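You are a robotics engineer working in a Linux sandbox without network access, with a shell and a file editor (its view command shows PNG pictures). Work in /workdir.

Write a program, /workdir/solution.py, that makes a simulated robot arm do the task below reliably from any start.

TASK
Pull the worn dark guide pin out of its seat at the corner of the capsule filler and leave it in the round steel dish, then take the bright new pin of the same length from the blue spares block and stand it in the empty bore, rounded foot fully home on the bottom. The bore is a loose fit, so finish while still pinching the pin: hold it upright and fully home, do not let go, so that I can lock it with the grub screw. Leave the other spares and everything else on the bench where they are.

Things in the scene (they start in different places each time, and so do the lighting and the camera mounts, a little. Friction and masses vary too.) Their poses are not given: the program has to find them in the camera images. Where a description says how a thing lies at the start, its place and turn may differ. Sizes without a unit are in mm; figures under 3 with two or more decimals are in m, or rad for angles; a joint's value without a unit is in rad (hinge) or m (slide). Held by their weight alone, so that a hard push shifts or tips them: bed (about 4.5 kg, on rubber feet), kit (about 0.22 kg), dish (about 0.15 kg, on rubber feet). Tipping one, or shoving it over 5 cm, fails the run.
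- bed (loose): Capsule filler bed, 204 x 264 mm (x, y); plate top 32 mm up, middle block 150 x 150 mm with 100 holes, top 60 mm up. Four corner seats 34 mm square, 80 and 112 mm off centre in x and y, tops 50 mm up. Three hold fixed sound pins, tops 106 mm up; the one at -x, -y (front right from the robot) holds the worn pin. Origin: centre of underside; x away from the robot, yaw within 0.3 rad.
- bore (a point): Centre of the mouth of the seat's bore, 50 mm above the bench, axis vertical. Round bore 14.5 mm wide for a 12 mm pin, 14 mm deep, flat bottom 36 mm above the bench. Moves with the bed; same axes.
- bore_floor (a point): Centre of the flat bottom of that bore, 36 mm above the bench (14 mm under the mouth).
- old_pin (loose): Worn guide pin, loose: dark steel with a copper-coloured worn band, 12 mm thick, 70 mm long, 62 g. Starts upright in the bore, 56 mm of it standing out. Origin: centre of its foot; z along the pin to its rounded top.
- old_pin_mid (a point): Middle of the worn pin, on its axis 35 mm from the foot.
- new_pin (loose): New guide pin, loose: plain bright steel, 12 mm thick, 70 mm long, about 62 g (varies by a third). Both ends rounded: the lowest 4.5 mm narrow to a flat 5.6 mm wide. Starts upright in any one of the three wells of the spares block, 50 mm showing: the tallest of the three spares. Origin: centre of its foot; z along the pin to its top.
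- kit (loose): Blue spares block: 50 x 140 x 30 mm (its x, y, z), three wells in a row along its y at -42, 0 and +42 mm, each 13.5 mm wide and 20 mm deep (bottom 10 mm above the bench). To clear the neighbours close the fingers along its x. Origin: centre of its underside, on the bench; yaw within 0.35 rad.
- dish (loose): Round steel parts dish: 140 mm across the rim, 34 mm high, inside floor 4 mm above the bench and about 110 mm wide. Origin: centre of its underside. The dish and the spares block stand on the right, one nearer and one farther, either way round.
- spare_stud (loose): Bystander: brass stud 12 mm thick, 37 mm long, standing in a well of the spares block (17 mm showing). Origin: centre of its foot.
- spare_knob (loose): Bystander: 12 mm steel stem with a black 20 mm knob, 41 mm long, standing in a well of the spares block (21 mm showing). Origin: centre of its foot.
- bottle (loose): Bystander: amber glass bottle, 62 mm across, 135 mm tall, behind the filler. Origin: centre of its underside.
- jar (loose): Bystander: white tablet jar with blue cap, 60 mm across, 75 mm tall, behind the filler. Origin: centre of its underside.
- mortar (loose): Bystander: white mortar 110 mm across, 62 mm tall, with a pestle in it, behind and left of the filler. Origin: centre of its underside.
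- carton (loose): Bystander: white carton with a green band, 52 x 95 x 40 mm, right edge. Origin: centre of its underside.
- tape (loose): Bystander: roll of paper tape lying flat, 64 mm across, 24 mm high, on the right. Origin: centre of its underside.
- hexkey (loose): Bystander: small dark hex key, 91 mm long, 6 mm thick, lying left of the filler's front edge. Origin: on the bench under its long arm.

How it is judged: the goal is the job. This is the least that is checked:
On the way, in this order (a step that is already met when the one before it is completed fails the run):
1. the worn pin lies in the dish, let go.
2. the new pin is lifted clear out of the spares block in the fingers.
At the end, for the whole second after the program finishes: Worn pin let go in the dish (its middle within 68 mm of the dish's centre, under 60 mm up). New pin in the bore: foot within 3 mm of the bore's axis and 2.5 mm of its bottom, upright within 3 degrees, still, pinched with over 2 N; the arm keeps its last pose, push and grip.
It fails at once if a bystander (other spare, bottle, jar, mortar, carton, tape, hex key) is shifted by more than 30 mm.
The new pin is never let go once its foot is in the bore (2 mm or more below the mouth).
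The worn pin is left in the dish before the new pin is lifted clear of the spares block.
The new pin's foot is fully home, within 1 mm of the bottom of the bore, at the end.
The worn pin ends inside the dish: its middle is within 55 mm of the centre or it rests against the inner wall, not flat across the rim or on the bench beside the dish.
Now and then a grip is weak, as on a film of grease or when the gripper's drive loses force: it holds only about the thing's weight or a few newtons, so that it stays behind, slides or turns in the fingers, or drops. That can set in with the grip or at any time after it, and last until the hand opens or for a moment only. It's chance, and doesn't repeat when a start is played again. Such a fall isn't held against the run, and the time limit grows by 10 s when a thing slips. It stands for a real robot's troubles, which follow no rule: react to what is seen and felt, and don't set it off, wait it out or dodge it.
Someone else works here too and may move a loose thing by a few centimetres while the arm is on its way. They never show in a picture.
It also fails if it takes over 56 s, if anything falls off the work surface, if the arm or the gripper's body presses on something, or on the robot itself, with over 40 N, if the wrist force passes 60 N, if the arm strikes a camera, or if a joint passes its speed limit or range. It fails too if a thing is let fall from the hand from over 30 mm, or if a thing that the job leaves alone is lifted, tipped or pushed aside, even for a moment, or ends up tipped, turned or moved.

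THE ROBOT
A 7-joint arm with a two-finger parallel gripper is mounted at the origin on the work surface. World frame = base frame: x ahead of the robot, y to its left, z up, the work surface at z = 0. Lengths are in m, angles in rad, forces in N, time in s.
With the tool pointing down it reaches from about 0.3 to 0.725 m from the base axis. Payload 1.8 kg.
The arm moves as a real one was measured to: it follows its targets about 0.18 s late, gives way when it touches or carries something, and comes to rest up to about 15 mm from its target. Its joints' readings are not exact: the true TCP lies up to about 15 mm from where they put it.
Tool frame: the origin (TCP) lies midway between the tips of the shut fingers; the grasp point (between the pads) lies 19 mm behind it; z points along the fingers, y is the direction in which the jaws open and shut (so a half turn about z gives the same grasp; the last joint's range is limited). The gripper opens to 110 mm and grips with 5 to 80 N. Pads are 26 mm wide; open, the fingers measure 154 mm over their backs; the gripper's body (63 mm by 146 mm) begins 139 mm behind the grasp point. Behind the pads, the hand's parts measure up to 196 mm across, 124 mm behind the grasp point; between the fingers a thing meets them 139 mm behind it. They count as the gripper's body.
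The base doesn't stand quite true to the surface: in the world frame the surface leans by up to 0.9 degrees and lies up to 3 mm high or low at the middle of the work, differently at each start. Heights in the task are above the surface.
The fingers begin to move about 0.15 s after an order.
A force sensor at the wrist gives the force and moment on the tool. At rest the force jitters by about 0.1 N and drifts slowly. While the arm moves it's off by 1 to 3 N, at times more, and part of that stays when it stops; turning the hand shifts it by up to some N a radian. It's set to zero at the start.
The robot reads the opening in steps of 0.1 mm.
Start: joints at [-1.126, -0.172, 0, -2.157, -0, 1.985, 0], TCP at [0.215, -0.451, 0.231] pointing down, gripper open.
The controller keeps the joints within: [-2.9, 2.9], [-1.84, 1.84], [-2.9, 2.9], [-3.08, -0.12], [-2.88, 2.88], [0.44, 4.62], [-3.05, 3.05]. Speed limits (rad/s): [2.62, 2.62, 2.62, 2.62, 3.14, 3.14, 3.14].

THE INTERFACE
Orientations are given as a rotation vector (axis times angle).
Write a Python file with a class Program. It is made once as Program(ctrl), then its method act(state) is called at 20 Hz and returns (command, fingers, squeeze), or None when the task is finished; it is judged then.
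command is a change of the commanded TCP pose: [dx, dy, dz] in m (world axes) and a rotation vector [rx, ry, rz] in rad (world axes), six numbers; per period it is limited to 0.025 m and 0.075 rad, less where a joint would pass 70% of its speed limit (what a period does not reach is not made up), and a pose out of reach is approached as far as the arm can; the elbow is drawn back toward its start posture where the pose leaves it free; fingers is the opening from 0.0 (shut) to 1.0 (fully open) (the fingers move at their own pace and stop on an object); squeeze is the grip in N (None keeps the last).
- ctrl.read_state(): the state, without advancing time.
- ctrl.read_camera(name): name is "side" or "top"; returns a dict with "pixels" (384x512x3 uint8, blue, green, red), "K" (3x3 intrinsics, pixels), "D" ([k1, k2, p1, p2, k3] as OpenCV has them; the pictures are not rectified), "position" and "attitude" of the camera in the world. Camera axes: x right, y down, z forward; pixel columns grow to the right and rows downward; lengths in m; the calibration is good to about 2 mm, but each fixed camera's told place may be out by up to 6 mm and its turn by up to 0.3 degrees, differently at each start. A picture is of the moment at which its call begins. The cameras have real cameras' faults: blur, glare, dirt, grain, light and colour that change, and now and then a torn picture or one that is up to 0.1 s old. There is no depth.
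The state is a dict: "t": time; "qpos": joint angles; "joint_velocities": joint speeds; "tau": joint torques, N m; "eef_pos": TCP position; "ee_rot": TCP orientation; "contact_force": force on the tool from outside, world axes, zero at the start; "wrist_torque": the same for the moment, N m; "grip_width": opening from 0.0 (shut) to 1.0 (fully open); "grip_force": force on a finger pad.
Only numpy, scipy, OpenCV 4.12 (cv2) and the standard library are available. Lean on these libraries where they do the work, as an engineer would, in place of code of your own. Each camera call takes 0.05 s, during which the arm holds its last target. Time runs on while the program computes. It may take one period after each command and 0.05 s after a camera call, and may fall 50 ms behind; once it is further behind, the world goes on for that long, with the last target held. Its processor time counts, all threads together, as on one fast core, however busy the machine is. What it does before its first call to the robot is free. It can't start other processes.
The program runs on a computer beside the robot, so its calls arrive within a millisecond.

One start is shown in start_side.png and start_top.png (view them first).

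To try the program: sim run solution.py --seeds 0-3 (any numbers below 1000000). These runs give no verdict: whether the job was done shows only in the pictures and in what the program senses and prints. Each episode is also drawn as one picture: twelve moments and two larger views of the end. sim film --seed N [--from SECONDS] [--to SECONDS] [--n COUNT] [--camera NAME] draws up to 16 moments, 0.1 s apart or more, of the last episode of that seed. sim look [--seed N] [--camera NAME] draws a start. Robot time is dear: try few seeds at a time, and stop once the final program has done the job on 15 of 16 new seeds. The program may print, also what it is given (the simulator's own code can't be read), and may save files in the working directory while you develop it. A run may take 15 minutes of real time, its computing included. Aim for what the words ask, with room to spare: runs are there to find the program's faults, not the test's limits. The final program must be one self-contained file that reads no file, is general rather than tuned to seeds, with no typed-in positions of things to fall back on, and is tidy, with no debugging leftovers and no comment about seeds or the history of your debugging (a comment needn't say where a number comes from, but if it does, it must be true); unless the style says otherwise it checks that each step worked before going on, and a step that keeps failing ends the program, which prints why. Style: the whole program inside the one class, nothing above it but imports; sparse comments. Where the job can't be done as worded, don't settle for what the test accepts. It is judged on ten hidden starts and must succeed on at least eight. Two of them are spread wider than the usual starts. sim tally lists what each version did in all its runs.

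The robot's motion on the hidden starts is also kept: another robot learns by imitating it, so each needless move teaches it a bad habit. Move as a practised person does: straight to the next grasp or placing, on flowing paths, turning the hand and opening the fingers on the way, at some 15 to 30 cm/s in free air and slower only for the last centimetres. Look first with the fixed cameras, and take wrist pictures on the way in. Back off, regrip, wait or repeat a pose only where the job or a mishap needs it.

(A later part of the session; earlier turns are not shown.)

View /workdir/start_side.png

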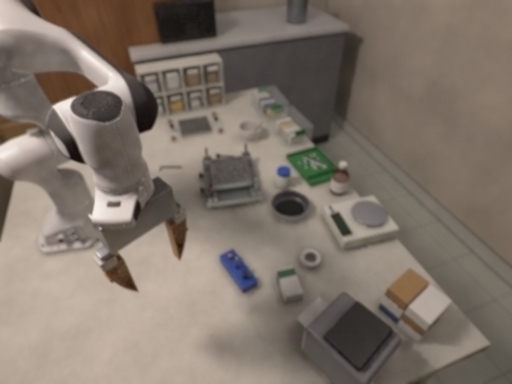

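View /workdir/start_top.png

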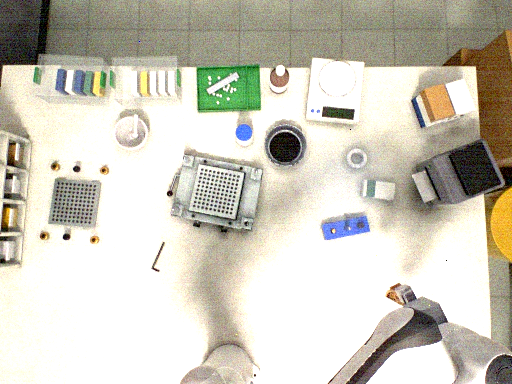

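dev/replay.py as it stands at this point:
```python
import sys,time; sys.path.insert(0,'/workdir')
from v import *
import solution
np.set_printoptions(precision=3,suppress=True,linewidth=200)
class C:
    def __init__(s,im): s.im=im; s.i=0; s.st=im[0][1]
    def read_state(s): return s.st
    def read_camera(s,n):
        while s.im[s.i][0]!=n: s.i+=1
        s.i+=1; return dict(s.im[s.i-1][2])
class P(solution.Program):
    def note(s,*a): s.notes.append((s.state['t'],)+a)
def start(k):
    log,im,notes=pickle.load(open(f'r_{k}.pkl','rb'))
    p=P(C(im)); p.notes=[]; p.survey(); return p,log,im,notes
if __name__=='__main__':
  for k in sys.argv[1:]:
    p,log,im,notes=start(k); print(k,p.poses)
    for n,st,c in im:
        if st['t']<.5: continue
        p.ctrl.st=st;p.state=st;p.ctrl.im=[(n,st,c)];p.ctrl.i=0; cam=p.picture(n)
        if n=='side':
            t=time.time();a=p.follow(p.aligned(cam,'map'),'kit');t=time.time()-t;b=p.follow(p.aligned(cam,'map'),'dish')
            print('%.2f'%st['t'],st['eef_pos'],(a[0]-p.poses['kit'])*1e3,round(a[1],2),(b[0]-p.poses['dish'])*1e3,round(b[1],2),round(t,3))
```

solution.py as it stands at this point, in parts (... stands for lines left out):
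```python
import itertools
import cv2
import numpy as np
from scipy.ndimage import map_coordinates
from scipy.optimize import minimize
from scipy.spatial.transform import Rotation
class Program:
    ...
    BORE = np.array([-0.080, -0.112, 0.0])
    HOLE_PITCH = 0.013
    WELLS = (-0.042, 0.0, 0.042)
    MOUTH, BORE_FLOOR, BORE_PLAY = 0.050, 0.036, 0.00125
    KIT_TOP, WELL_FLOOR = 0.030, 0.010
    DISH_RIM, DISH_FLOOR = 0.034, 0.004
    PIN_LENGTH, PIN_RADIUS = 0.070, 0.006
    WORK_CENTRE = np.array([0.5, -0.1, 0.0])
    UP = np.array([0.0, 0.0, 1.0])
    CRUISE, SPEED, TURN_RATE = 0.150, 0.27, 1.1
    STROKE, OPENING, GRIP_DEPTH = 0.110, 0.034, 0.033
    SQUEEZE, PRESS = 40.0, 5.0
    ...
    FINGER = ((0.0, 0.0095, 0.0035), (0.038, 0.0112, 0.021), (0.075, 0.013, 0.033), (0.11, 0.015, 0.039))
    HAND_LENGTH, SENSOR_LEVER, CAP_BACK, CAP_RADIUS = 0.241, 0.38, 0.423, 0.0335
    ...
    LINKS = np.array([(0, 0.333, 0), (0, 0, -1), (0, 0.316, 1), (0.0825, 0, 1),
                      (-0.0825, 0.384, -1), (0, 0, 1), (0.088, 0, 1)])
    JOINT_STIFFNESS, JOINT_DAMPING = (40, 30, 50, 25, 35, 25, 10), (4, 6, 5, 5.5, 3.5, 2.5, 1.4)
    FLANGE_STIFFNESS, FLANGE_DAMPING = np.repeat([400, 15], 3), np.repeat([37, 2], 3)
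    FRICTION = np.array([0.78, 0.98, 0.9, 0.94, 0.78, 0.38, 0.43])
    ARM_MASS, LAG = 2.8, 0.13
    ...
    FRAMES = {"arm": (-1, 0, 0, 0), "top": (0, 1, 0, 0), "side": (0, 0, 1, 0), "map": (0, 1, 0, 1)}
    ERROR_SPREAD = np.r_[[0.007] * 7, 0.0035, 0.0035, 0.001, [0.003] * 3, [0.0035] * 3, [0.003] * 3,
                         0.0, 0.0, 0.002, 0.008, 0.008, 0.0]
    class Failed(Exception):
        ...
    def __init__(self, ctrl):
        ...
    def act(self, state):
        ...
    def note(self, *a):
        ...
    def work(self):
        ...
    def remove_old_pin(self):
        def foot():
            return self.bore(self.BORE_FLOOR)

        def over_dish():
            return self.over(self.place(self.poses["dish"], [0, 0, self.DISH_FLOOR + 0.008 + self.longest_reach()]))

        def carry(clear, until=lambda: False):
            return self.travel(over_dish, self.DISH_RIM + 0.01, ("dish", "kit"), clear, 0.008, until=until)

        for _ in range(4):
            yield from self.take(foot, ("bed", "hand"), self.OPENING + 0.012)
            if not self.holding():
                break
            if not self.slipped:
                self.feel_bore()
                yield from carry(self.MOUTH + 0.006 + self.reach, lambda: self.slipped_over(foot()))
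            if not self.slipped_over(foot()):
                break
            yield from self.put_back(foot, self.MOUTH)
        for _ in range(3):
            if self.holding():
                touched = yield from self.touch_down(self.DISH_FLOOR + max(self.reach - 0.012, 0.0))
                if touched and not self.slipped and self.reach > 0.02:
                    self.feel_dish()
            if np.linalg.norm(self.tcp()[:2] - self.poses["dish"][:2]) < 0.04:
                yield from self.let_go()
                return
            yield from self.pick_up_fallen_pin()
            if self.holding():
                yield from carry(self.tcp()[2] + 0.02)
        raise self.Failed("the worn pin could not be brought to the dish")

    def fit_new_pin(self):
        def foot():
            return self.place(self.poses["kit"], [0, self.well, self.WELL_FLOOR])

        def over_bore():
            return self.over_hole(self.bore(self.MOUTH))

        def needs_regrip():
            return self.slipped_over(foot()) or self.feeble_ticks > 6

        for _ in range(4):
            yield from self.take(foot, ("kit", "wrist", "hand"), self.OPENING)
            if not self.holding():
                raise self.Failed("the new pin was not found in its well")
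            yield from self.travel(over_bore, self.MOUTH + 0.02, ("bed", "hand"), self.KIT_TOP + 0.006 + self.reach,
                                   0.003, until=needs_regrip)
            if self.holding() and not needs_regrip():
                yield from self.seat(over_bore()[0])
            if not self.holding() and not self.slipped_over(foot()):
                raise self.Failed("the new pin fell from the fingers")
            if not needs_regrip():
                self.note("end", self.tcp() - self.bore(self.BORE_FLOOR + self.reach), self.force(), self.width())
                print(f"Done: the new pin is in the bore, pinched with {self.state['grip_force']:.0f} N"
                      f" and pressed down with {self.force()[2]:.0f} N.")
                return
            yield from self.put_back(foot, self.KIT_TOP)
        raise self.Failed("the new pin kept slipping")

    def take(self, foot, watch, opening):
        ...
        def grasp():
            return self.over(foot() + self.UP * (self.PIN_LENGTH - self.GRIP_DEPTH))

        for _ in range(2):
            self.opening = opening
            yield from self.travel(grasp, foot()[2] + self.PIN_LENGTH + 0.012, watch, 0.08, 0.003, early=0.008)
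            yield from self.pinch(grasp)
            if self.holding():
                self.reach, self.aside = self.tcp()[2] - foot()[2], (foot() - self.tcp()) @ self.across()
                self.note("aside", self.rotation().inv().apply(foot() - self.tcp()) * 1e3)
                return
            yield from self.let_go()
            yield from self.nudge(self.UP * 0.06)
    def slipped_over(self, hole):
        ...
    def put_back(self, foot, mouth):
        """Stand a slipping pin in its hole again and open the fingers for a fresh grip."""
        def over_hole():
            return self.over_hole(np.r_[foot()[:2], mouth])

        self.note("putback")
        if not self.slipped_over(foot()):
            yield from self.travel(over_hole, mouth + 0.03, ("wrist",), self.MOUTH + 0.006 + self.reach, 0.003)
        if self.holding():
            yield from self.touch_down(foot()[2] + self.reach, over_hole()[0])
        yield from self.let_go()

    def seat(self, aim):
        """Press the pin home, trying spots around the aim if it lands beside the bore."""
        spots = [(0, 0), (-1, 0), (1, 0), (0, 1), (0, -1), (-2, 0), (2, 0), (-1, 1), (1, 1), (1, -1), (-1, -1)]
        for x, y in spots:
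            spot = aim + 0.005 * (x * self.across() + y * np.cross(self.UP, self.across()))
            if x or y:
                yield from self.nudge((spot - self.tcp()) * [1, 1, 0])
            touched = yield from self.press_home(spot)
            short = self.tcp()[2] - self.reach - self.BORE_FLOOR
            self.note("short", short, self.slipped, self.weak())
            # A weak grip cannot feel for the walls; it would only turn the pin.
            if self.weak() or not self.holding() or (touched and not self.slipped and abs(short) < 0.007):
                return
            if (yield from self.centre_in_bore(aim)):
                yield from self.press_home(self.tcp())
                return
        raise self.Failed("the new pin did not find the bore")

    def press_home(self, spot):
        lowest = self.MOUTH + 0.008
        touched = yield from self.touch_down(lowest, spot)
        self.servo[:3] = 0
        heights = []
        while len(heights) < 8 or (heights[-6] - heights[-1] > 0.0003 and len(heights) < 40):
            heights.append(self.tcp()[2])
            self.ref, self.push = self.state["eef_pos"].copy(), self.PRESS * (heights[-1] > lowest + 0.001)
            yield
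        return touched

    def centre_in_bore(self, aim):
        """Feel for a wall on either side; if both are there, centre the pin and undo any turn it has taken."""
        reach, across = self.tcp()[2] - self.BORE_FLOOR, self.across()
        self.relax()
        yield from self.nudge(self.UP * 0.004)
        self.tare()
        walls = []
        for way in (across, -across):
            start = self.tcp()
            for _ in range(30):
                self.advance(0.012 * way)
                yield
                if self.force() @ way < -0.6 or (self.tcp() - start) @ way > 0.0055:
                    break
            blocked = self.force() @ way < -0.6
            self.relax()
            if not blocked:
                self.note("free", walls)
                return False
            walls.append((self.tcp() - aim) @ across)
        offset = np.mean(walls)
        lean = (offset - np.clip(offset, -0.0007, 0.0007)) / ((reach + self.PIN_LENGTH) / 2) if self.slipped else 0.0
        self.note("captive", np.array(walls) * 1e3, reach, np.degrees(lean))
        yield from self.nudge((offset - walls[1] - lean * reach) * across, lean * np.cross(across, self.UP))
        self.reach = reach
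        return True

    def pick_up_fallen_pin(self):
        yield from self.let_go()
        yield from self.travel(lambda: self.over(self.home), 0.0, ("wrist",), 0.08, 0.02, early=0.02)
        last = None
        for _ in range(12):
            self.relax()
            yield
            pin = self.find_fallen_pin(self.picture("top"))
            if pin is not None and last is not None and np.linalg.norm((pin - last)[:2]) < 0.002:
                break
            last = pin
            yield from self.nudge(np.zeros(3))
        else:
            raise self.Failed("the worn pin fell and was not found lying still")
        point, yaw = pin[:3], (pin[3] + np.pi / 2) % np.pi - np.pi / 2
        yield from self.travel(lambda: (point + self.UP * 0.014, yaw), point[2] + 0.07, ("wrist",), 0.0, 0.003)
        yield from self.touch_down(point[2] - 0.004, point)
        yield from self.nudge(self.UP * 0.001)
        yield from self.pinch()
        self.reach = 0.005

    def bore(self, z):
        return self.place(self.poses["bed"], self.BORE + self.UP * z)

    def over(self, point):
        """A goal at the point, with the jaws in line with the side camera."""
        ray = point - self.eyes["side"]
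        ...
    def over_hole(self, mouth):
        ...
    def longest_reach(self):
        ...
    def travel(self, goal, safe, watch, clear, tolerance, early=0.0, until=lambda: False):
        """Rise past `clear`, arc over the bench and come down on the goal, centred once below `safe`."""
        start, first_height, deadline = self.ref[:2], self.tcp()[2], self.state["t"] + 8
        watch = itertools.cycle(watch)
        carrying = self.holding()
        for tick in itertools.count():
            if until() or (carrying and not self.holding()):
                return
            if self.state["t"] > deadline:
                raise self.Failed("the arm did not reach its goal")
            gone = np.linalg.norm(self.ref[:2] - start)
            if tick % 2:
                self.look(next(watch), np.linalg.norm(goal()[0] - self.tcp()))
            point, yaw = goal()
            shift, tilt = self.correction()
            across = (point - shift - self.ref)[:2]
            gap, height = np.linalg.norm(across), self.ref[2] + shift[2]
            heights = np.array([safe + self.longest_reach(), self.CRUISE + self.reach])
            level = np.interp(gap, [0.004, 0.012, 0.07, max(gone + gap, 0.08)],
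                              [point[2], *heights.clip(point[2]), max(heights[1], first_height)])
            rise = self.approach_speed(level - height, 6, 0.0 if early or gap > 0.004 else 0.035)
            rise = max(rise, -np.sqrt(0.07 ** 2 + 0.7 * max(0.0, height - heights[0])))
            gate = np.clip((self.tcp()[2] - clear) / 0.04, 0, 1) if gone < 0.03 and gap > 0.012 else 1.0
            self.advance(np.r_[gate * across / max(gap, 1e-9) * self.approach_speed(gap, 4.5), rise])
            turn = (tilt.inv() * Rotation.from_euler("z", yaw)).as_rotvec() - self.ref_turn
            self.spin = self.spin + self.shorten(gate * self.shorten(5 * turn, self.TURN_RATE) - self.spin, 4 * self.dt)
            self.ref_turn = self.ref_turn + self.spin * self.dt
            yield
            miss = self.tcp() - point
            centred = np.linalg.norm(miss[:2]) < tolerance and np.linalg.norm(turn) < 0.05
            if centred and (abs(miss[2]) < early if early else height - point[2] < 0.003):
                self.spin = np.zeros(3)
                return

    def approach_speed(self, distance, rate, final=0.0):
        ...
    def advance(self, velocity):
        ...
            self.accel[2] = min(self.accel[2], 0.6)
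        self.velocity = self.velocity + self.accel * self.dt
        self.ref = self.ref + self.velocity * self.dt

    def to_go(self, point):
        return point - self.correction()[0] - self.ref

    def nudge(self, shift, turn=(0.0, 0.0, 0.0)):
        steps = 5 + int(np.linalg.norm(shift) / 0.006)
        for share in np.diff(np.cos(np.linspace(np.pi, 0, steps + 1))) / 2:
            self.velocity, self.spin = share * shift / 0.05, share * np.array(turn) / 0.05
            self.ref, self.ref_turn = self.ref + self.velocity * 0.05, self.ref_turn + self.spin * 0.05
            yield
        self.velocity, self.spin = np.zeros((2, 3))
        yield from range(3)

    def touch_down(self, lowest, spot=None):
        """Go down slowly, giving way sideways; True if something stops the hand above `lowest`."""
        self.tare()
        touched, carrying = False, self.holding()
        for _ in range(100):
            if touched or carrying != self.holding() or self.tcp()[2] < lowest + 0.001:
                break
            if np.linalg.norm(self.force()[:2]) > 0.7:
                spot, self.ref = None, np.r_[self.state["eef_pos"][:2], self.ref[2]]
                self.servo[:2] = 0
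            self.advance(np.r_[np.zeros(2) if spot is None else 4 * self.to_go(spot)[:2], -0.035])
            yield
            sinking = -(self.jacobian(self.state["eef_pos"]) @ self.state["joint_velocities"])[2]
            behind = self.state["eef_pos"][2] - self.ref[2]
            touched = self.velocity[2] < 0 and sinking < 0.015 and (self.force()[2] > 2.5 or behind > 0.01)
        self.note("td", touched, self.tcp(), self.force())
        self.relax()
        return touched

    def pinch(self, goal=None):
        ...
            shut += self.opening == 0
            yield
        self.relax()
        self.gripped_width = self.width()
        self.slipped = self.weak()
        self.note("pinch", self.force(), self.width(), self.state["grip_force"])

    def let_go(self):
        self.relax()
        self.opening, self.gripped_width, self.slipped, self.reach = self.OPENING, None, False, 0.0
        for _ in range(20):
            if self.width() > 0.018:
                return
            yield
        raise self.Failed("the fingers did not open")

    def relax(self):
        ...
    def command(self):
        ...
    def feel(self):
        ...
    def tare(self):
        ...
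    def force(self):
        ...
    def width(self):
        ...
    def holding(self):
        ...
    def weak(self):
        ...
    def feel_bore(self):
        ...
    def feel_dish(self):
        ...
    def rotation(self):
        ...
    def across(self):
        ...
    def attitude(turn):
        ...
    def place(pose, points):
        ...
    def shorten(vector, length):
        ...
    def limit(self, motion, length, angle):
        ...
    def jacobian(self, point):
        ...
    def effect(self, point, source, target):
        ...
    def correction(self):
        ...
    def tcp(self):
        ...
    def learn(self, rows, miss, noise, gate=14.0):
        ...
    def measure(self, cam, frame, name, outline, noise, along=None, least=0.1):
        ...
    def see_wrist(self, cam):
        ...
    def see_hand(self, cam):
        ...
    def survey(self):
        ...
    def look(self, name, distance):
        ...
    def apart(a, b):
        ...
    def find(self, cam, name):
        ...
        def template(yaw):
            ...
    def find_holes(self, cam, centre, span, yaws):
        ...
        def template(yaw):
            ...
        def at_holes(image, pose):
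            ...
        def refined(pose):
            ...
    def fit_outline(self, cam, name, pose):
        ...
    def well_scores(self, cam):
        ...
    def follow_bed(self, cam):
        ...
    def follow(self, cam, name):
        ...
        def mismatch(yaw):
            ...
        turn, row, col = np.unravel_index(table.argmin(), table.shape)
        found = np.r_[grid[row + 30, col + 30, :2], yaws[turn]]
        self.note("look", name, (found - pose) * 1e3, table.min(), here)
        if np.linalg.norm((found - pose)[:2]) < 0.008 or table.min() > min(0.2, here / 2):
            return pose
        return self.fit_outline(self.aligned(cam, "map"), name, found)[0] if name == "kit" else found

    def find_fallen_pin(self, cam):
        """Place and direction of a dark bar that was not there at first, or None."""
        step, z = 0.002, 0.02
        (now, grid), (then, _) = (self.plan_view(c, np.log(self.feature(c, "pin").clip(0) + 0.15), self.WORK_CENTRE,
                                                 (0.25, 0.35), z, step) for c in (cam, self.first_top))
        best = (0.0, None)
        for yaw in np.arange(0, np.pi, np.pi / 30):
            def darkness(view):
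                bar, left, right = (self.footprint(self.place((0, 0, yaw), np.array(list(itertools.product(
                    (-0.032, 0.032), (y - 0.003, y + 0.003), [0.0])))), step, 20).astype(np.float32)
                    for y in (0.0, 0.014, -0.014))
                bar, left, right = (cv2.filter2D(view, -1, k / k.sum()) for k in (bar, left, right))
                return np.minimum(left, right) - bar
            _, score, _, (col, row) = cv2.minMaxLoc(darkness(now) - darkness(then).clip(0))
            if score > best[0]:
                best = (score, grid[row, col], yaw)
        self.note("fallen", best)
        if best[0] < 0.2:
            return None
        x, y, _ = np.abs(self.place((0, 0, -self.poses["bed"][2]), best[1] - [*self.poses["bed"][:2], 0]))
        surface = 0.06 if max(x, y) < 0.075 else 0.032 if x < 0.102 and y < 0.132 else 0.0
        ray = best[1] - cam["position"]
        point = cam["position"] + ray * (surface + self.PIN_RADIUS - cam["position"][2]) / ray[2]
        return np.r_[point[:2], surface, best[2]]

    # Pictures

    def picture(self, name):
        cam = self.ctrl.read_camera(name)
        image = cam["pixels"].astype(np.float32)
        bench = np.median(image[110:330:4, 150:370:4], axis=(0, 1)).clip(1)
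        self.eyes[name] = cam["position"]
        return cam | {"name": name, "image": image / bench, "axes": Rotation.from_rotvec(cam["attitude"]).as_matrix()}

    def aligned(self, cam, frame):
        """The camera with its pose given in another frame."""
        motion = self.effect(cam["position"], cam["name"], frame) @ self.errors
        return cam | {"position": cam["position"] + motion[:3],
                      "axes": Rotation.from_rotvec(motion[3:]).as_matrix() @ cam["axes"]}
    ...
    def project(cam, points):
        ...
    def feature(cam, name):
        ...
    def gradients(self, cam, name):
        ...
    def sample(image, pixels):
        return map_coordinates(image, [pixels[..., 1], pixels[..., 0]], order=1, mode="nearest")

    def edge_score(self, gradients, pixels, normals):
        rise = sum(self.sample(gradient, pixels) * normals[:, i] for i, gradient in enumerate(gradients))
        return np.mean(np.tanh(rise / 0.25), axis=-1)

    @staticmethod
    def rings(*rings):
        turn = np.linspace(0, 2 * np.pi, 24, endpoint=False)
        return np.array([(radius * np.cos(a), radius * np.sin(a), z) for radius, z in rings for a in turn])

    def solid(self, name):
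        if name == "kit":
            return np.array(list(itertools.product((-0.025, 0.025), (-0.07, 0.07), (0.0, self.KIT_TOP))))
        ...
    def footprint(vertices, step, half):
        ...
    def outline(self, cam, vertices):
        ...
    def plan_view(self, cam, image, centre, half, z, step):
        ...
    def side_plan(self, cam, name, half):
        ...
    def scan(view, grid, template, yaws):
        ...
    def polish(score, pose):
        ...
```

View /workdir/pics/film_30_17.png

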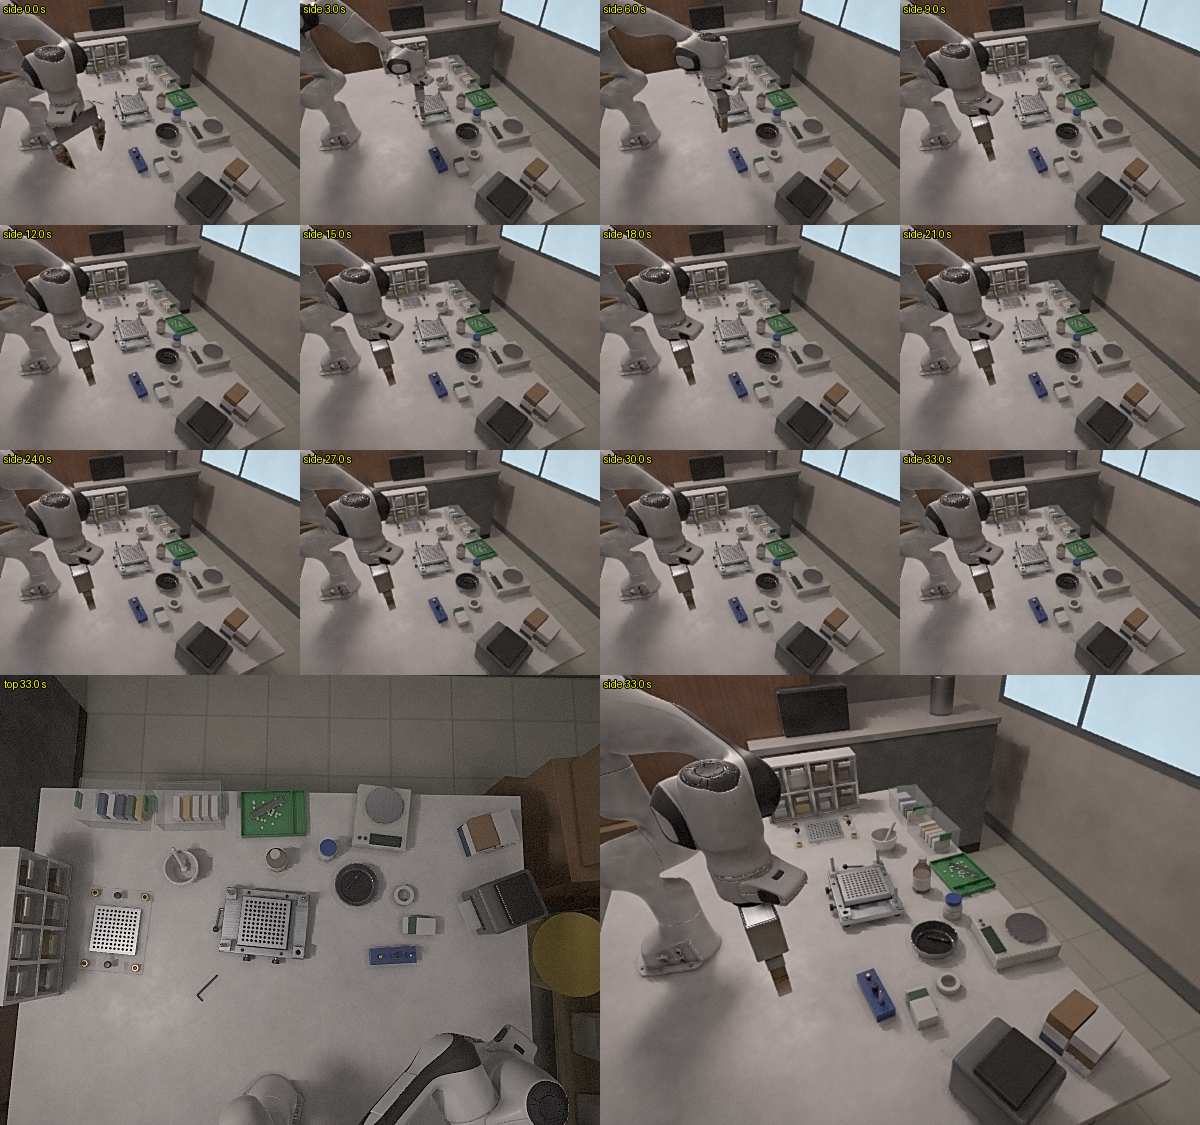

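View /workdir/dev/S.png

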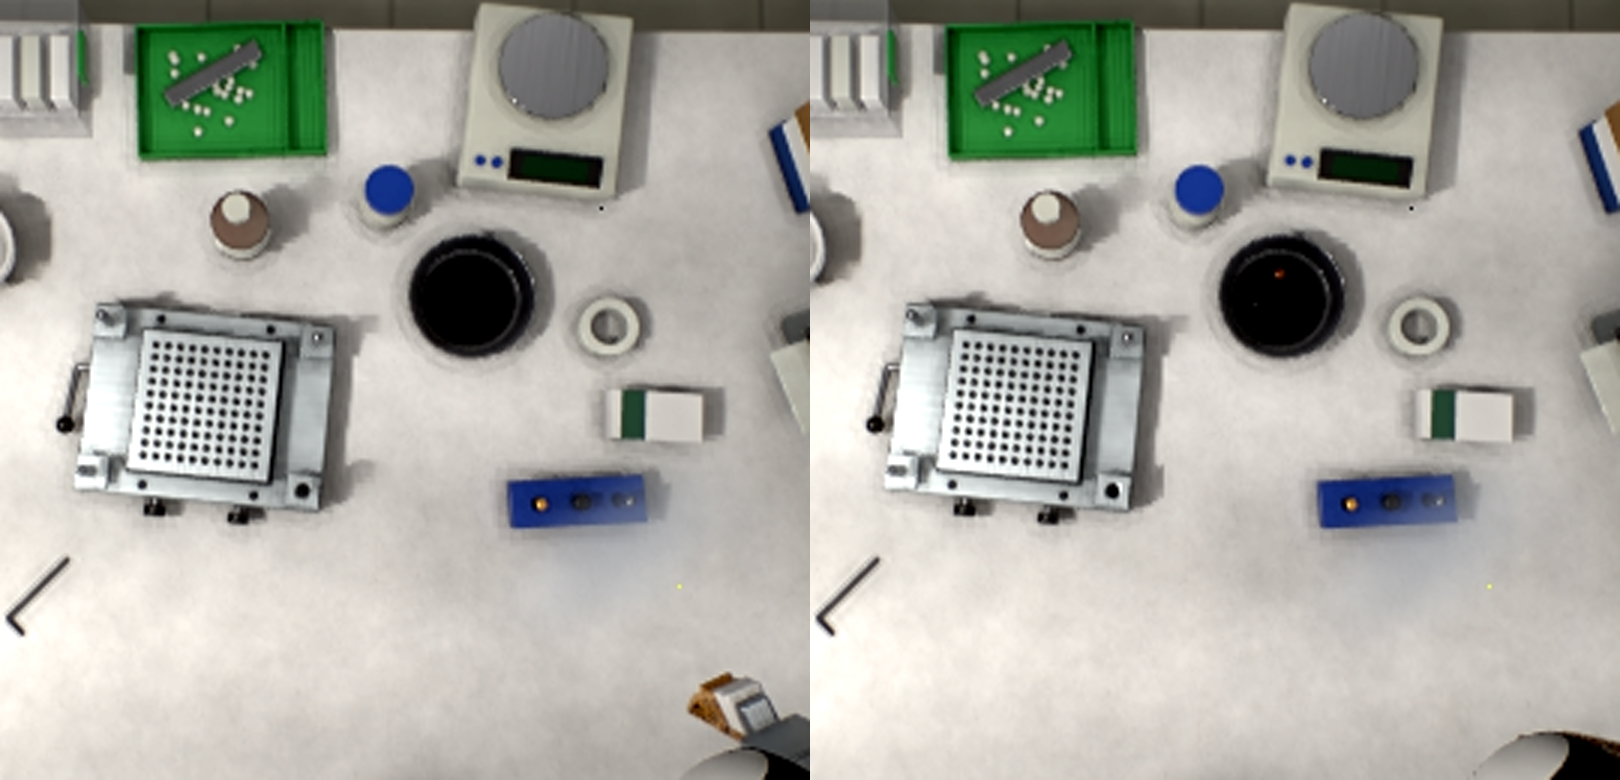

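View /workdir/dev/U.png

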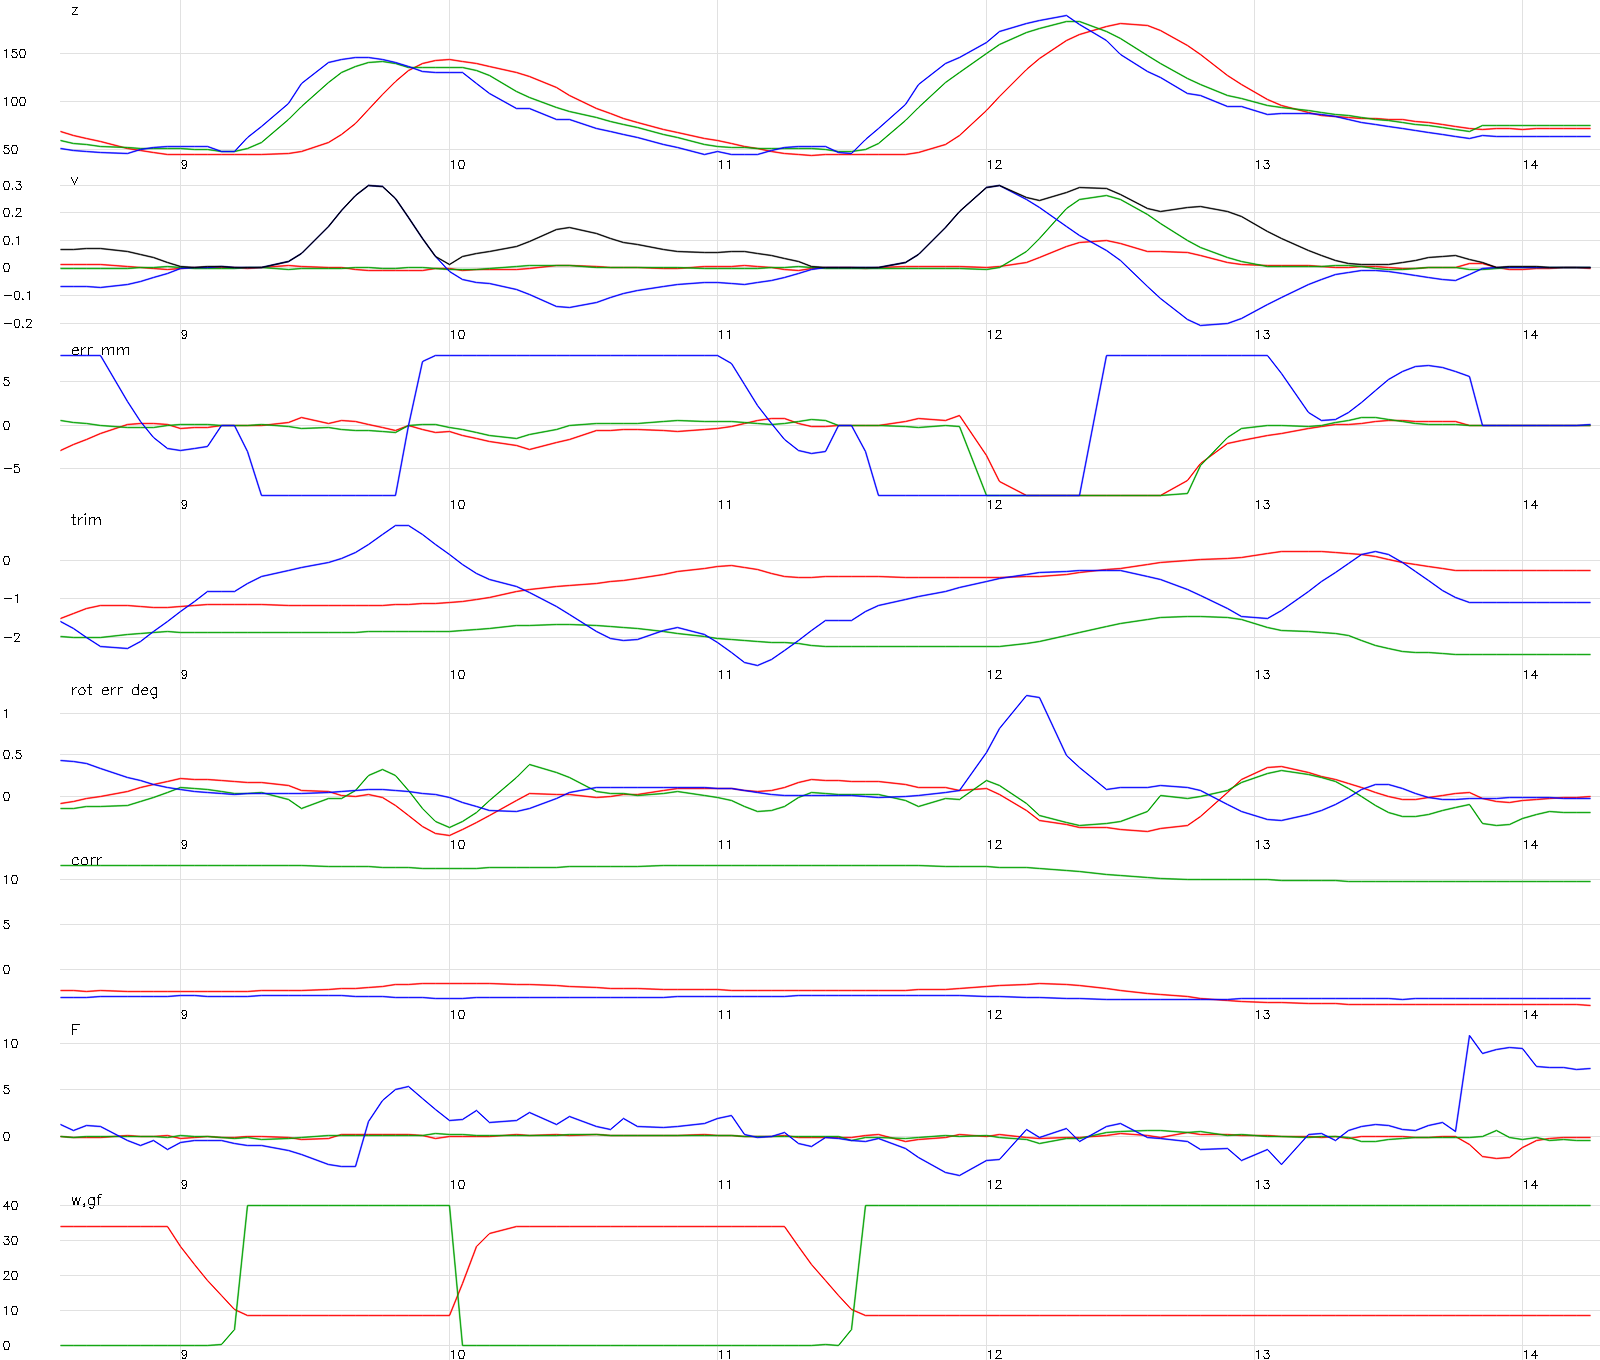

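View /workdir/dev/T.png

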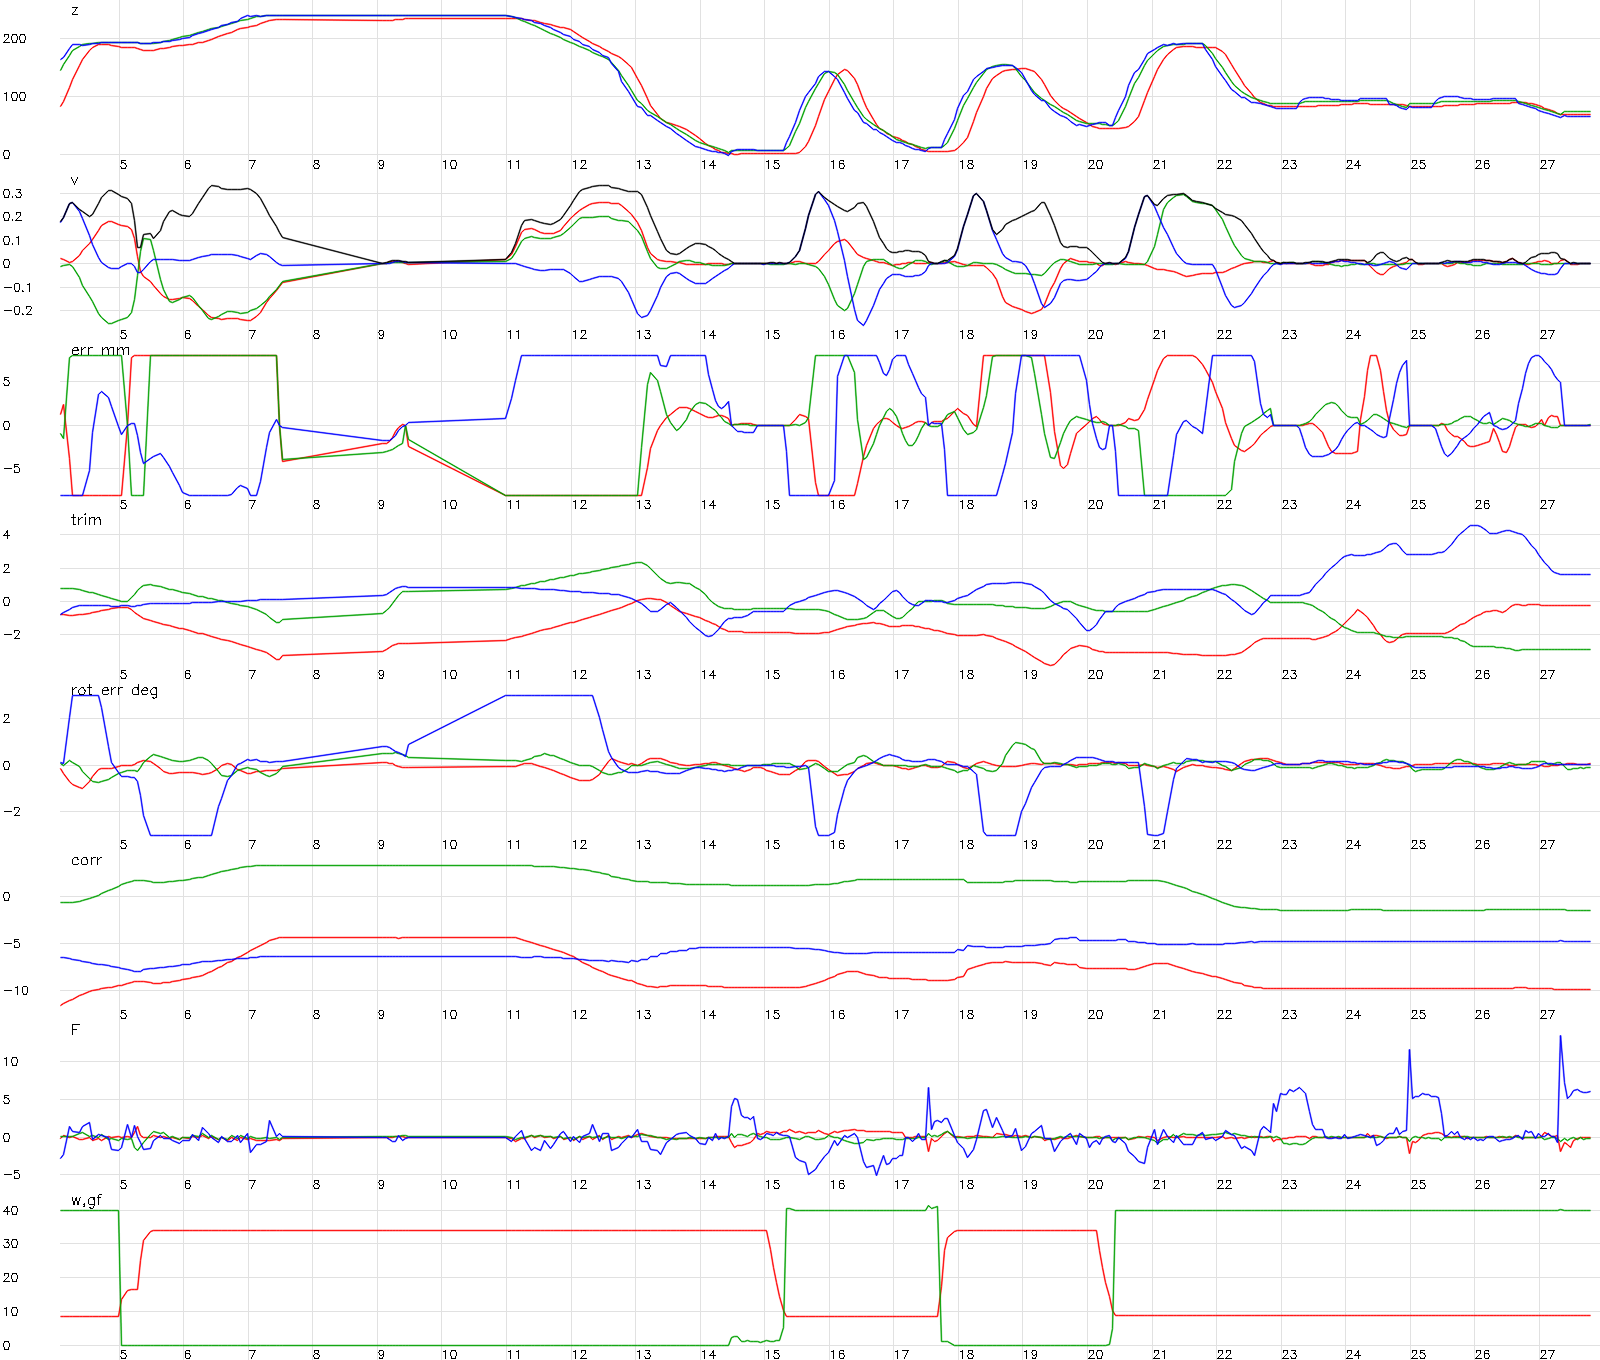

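```bash
cd /workdir; python3 - <<'E'
s=open('solution.py').read()
def rep(a,b):
    global s
    assert s.count(a)==1,(s.count(a),a)
    s=s.replace(a,b)
def between(a,b,new):
    global s
    i=s.index(a); j=s.index(b,i); s=s[:i]+new+s[j:]
between('''        for _ in range(3):
            if self.holding():
                touched''','    def fit_new_pin','''        for _ in range(3):
            if self.holding():
                touched = yield from self.touch_down(self.DISH_FLOOR + self.reach - 0.012)
                if touched and not self.slipped and self.reach > 0.02:
                    self.feel_dish()
                if np.linalg.norm(self.tcp()[:2] - self.poses["dish"][:2]) < 0.04:
                    yield from self.let_go()
                    return
            fallen = yield from self.seek_fallen_pin()
            if fallen is None:
                return
            yield from self.pick_up(*fallen)
            if self.holding():
                yield from carry(self.tcp()[2] + 0.02)
        raise self.Failed("the worn pin could not be brought to the dish")

''')
rep('''            if self.holding() and not needs_regrip():
                yield from self.seat(over_bore()[0])
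''','''            felt = self.holding() and not needs_regrip() and (yield from self.seat(over_bore()[0]))
''')
between('                print(f"Done','                return\n','''                print("Done: the new pin is home" if felt else "Done, unconfirmed: the grip was too weak to feel the bore",
                      f"(pinch {self.state['grip_force']:.0f} N, push {self.force()[2]:.0f} N).")
''')
rep('yield from self.nudge(self.UP * 0.06)','yield from self.nudge(self.tcp() + self.UP * 0.06)')
rep('''        if not self.slipped_over(foot()):
            yield from self.travel(over_hole''','''        yield from self.brake()
        if not self.slipped_over(foot()) or self.to_go(over_hole()[0])[2] < 0:
            yield from self.travel(over_hole''')
rep('''"""Press the pin home, trying spots around the aim if it lands beside the bore."""
        spots = [(0, 0), (-1, 0), (1, 0), (0, 1), (0, -1), (-2, 0), (2, 0),''','''"""Press the pin home, trying spots around the aim if it lands beside the bore; True if felt to be home."""
        spots = [(0, 0), (1, 0), (-1, 0), (0, 1), (0, -1), (2, 0), (-2, 0),''')
rep('self.nudge((spot - self.tcp()) * [1, 1, 0])','self.nudge(np.r_[spot[:2], self.tcp()[2] + 0.001])')
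rep('''            if self.weak() or not self.holding() or (touched and not self.slipped and abs(short) < 0.007):
                return
            if (yield from self.centre_in_bore(aim)):
                yield from self.press_home(self.tcp())
                return
''','''            if self.weak() or not self.holding() or not touched:
                return False
            if not self.slipped and abs(short) < 0.007:
                return True
            if (yield from self.centre_in_bore(aim)):
                return (yield from self.press_home(self.tcp()))
''')
rep('''        while len(heights) < 8 or (heights[-6] - heights[-1] > 0.0003 and len(heights) < 40):
            heights.append(self.tcp()[2])
''','''        for _ in range(40):
            heights.append(self.tcp()[2])
            if len(heights) > 7 and heights[-6] - heights[-1] < 0.0003 and not 0 < self.feeble_ticks <= 6:
                break
''')
rep('yield from self.nudge(self.UP * 0.004)','yield from self.nudge(self.tcp() + self.UP * 0.004)')
rep('yield from self.nudge((offset - walls[1] - lean * reach) * across, lean','yield from self.nudge(self.tcp() + (offset - walls[1] - lean * reach) * across, lean')
between('    def pick_up_fallen_pin','    def bore(self','''    def seek_fallen_pin(self):
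        """Clear the view and find the worn pin: its place and direction, or None if it fell into the dish."""
        yield from self.let_go()
        yield from self.travel(lambda: self.over(self.home), 0.0, ("wrist",), 0.08, 0.02, early=0.02)
        yield from self.brake()
        last = None
        for _ in range(12):
            top = self.picture("top")
            pin = self.find_fallen_pin(top)
            if pin is None and self.band_in_dish(top):
                return None
            if pin is not None and last is not None and np.linalg.norm(pin[0] - last[0]) < 0.004:
                return pin
            last = pin
            yield from range(4)
        raise self.Failed("the worn pin fell and was not found lying still")

    def pick_up(self, point, direction):
        yaw = (direction + np.pi / 2) % np.pi - np.pi / 2
        yield from self.travel(lambda: (point + self.UP * 0.014, yaw), point[2] + 0.07, ("wrist",), 0.0, 0.003)
        yield from self.touch_down(point[2] - 0.004, point)
        yield from self.pinch()
        self.reach = 0.005

''')
between('    def nudge(','    def touch_down','''    def brake(self):
        while np.linalg.norm(self.velocity) > 0.001:
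            self.advance(np.zeros(3))
            yield
        self.accel, self.spin = np.zeros((2, 3))

    def nudge(self, point, turn=(0.0, 0.0, 0.0)):
        for tick in range(24):
            self.advance(7 * self.to_go(point))
            self.ref_turn = self.ref_turn + np.multiply(turn, (tick < 6) / 6)
            yield
            if tick > 6 and np.linalg.norm(self.tcp() - point) < 0.0012:
                break
        yield from self.brake()

''')
rep('touched, carrying = False, self.holding()','stalled, carrying = 0, self.holding()')
rep('if touched or carrying != self.holding()','if stalled > 1 or carrying != self.holding()')
rep('''            touched = self.velocity[2] < 0 and sinking < 0.015 and (self.force()[2] > 2.5 or behind > 0.01)
        self.note("td", touched, self.tcp(), self.force())
        self.relax()
        return touched
''','''            blocked = abs(sinking) < 0.012 and behind > (0.004 if self.force()[2] > 2.5 else 0.012)
            stalled = stalled + 1 if blocked else 0
        self.note("td", stalled, self.tcp(), self.force())
        self.relax()
        return stalled > 1
''')
rep('''    def let_go(self):
        self.relax()
''','''    def let_go(self):
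        yield from self.brake()
''')
rep('self.approach_speed(level - height, 6,','self.approach_speed(level - height, 5,')
rep('0.07 ** 2 + 0.7 * max(0.0, height','0.07 ** 2 + 0.55 * max(0.0, height')
between('    def find_fallen_pin','    # Pictures','''    def find_fallen_pin(self, cam):
        """The place under a dark bar that was not there at first, and its direction; or None."""
        step = 0.003
        (now, grid), (then, _) = (self.plan_view(c, np.log(self.feature(c, "pin").clip(0) + 0.15), self.WORK_CENTRE,
                                                 (0.25, 0.35), 0.02, step) for c in (cam, self.first_top))
        shape = np.array(list(itertools.product((-0.031, 0.031), (-0.002, 0.002), [0.0])))

        def darkness(view, yaw):
            bar = self.footprint(self.place((0, 0, yaw), shape), step, 12).astype(np.float32)
            along = cv2.filter2D(view, -1, bar / bar.sum())
            beside = np.rint(np.array([-np.sin(yaw), np.cos(yaw)]) * 0.014 / step).astype(int)
            return np.minimum(np.roll(along, beside, (0, 1)), np.roll(along, -beside, (0, 1))) - along

        yaws = np.linspace(0, np.pi, 24, endpoint=False)
        scores = np.array([darkness(now, yaw) - darkness(then, yaw).clip(0) for yaw in yaws])
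        turn, row, col = np.unravel_index(scores.argmax(), scores.shape)
        self.note("fallen", scores.max(), grid[row, col], yaws[turn])
        if scores.max() < 0.3:
            return None
        x, y, _ = np.abs(self.place((0, 0, -self.poses["bed"][2]), grid[row, col] - [*self.poses["bed"][:2], 0]))
        surface = 0.06 if max(x, y) < 0.075 else 0.032 if x < 0.102 and y < 0.132 else 0.0
        ray = grid[row, col] - cam["position"]
        point = cam["position"] + ray * (surface + self.PIN_RADIUS - cam["position"][2]) / ray[2]
        return point - self.UP * self.PIN_RADIUS, yaws[turn]

    def band_in_dish(self, cam):
        """Whether the worn pin's copper band shows inside the dish."""
        blue, _, red = cv2.split(cv2.GaussianBlur(cam["image"], (0, 0), 0.8))
        inside = self.rings(*((radius, 0.012) for radius in np.arange(0.002, 0.056, 0.002)), count=96)
        redness = self.sample(red - blue, self.project(cam, self.place(self.find(cam, "dish")[0], inside)))
        self.note("band", redness.max() - np.median(redness), redness.std())
        return redness.max() - np.median(redness) > max(0.04, 5 * redness.std())

''')
rep('''    def rings(*rings):
        turn = np.linspace(0, 2 * np.pi, 24, endpoint=False)''','''    def rings(*rings, count=24):
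        turn = np.linspace(0, 2 * np.pi, count, endpoint=False)''')
open('solution.py','w').write(s)
E
cd dev; cat > fp.py <<'E'
from replay import *
import glob
for f in sorted(glob.glob('r_*.pkl')):
    log,im,notes=pickle.load(open(f,'rb'))
    if not im: continue
    p=P(C(im)); p.notes=[]; p.first_top=p.picture('top'); p.poses=log[-1]['poses']; p.band_in_dish(p.first_top)
    T=[e for e in im if e[0]=='top']; e=T[-1] if '29131' not in f else [e for e in T if 7.4<e[1]['t']<10][0]
    p.ctrl.im=[e];p.ctrl.i=0;c=p.picture('top'); p.band_in_dish(c)
    t=time.time()
    if f[2:7] in('29131','34188'): p.find_fallen_pin(c); print(time.time()-t)
    print(f,[(n[1],*[np.round(x,3) for x in n[2:]]) for n in p.notes])
E
OMP_NUM_THREADS=1 python3 fp.py | sed 's/np.float[0-9]*//g'
```

```text
r_0.pkl [('band', (0.052), (0.031)), ('band', (0.336), (0.036))]
r_04642.pkl [('band', (0.042), (0.018)), ('band', (0.049), (0.013))]
r_09302.pkl [('band', (0.028), (0.012)), ('band', (0.035), (0.012))]
r_18720.pkl [('band', (0.117), (0.026)), ('band', (0.029), (0.008))]
r_21220.pkl [('band', (0.047), (0.005)), ('band', (0.034), (0.004))]
r_25712.pkl [('band', (0.038), (0.015)), ('band', (0.009), (0.01))]
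0.6809930801391602
r_29131.pkl [('band', (0.053), (0.027)), ('band', (0.07), (0.023)), ('fallen', (0.833), array([ 0.626, -0.136,  0.02 ]), (2.487))]
r_34149.pkl [('band', (0.017), (0.014)), ('band', (0.025), (0.012))]
0.6419792175292969
r_34188.pkl [('band', (0.017), (0.002)), ('band', (0.27), (0.022)), ('fallen', (0.165), array([ 0.422, -0.088,  0.02 ]), (1.309))]
r_34328.pkl [('band', (0.082), (0.011)), ('band', (0.134), (0.028))]
r_40710.pkl [('band', (0.026), (0.016)), ('band', (0.03), (0.017))]
r_44802.pkl [('band', (0.103), (0.067)), ('band', (0.059), (0.039))]
r_48542.pkl [('band', (0.051), (0.026)), ('band', (0.033), (0.025))]
r_61438.pkl [('band', (0.014), (0.012)), ('band', (0.057), (0.019))]
r_64172.pkl [('band', (0.082), (0.013)), ('band', (0.081), (0.019))]
r_72894.pkl [('band', (0.057), (0.008)), ('band', (0.035), (0.005))]
r_90800.pkl [('band', (0.058), (0.024)), ('band', (0.063), (0.02))]
r_97434.pkl [('band', (0.112), (0.035)), ('band', (0.122), (0.032))]
```

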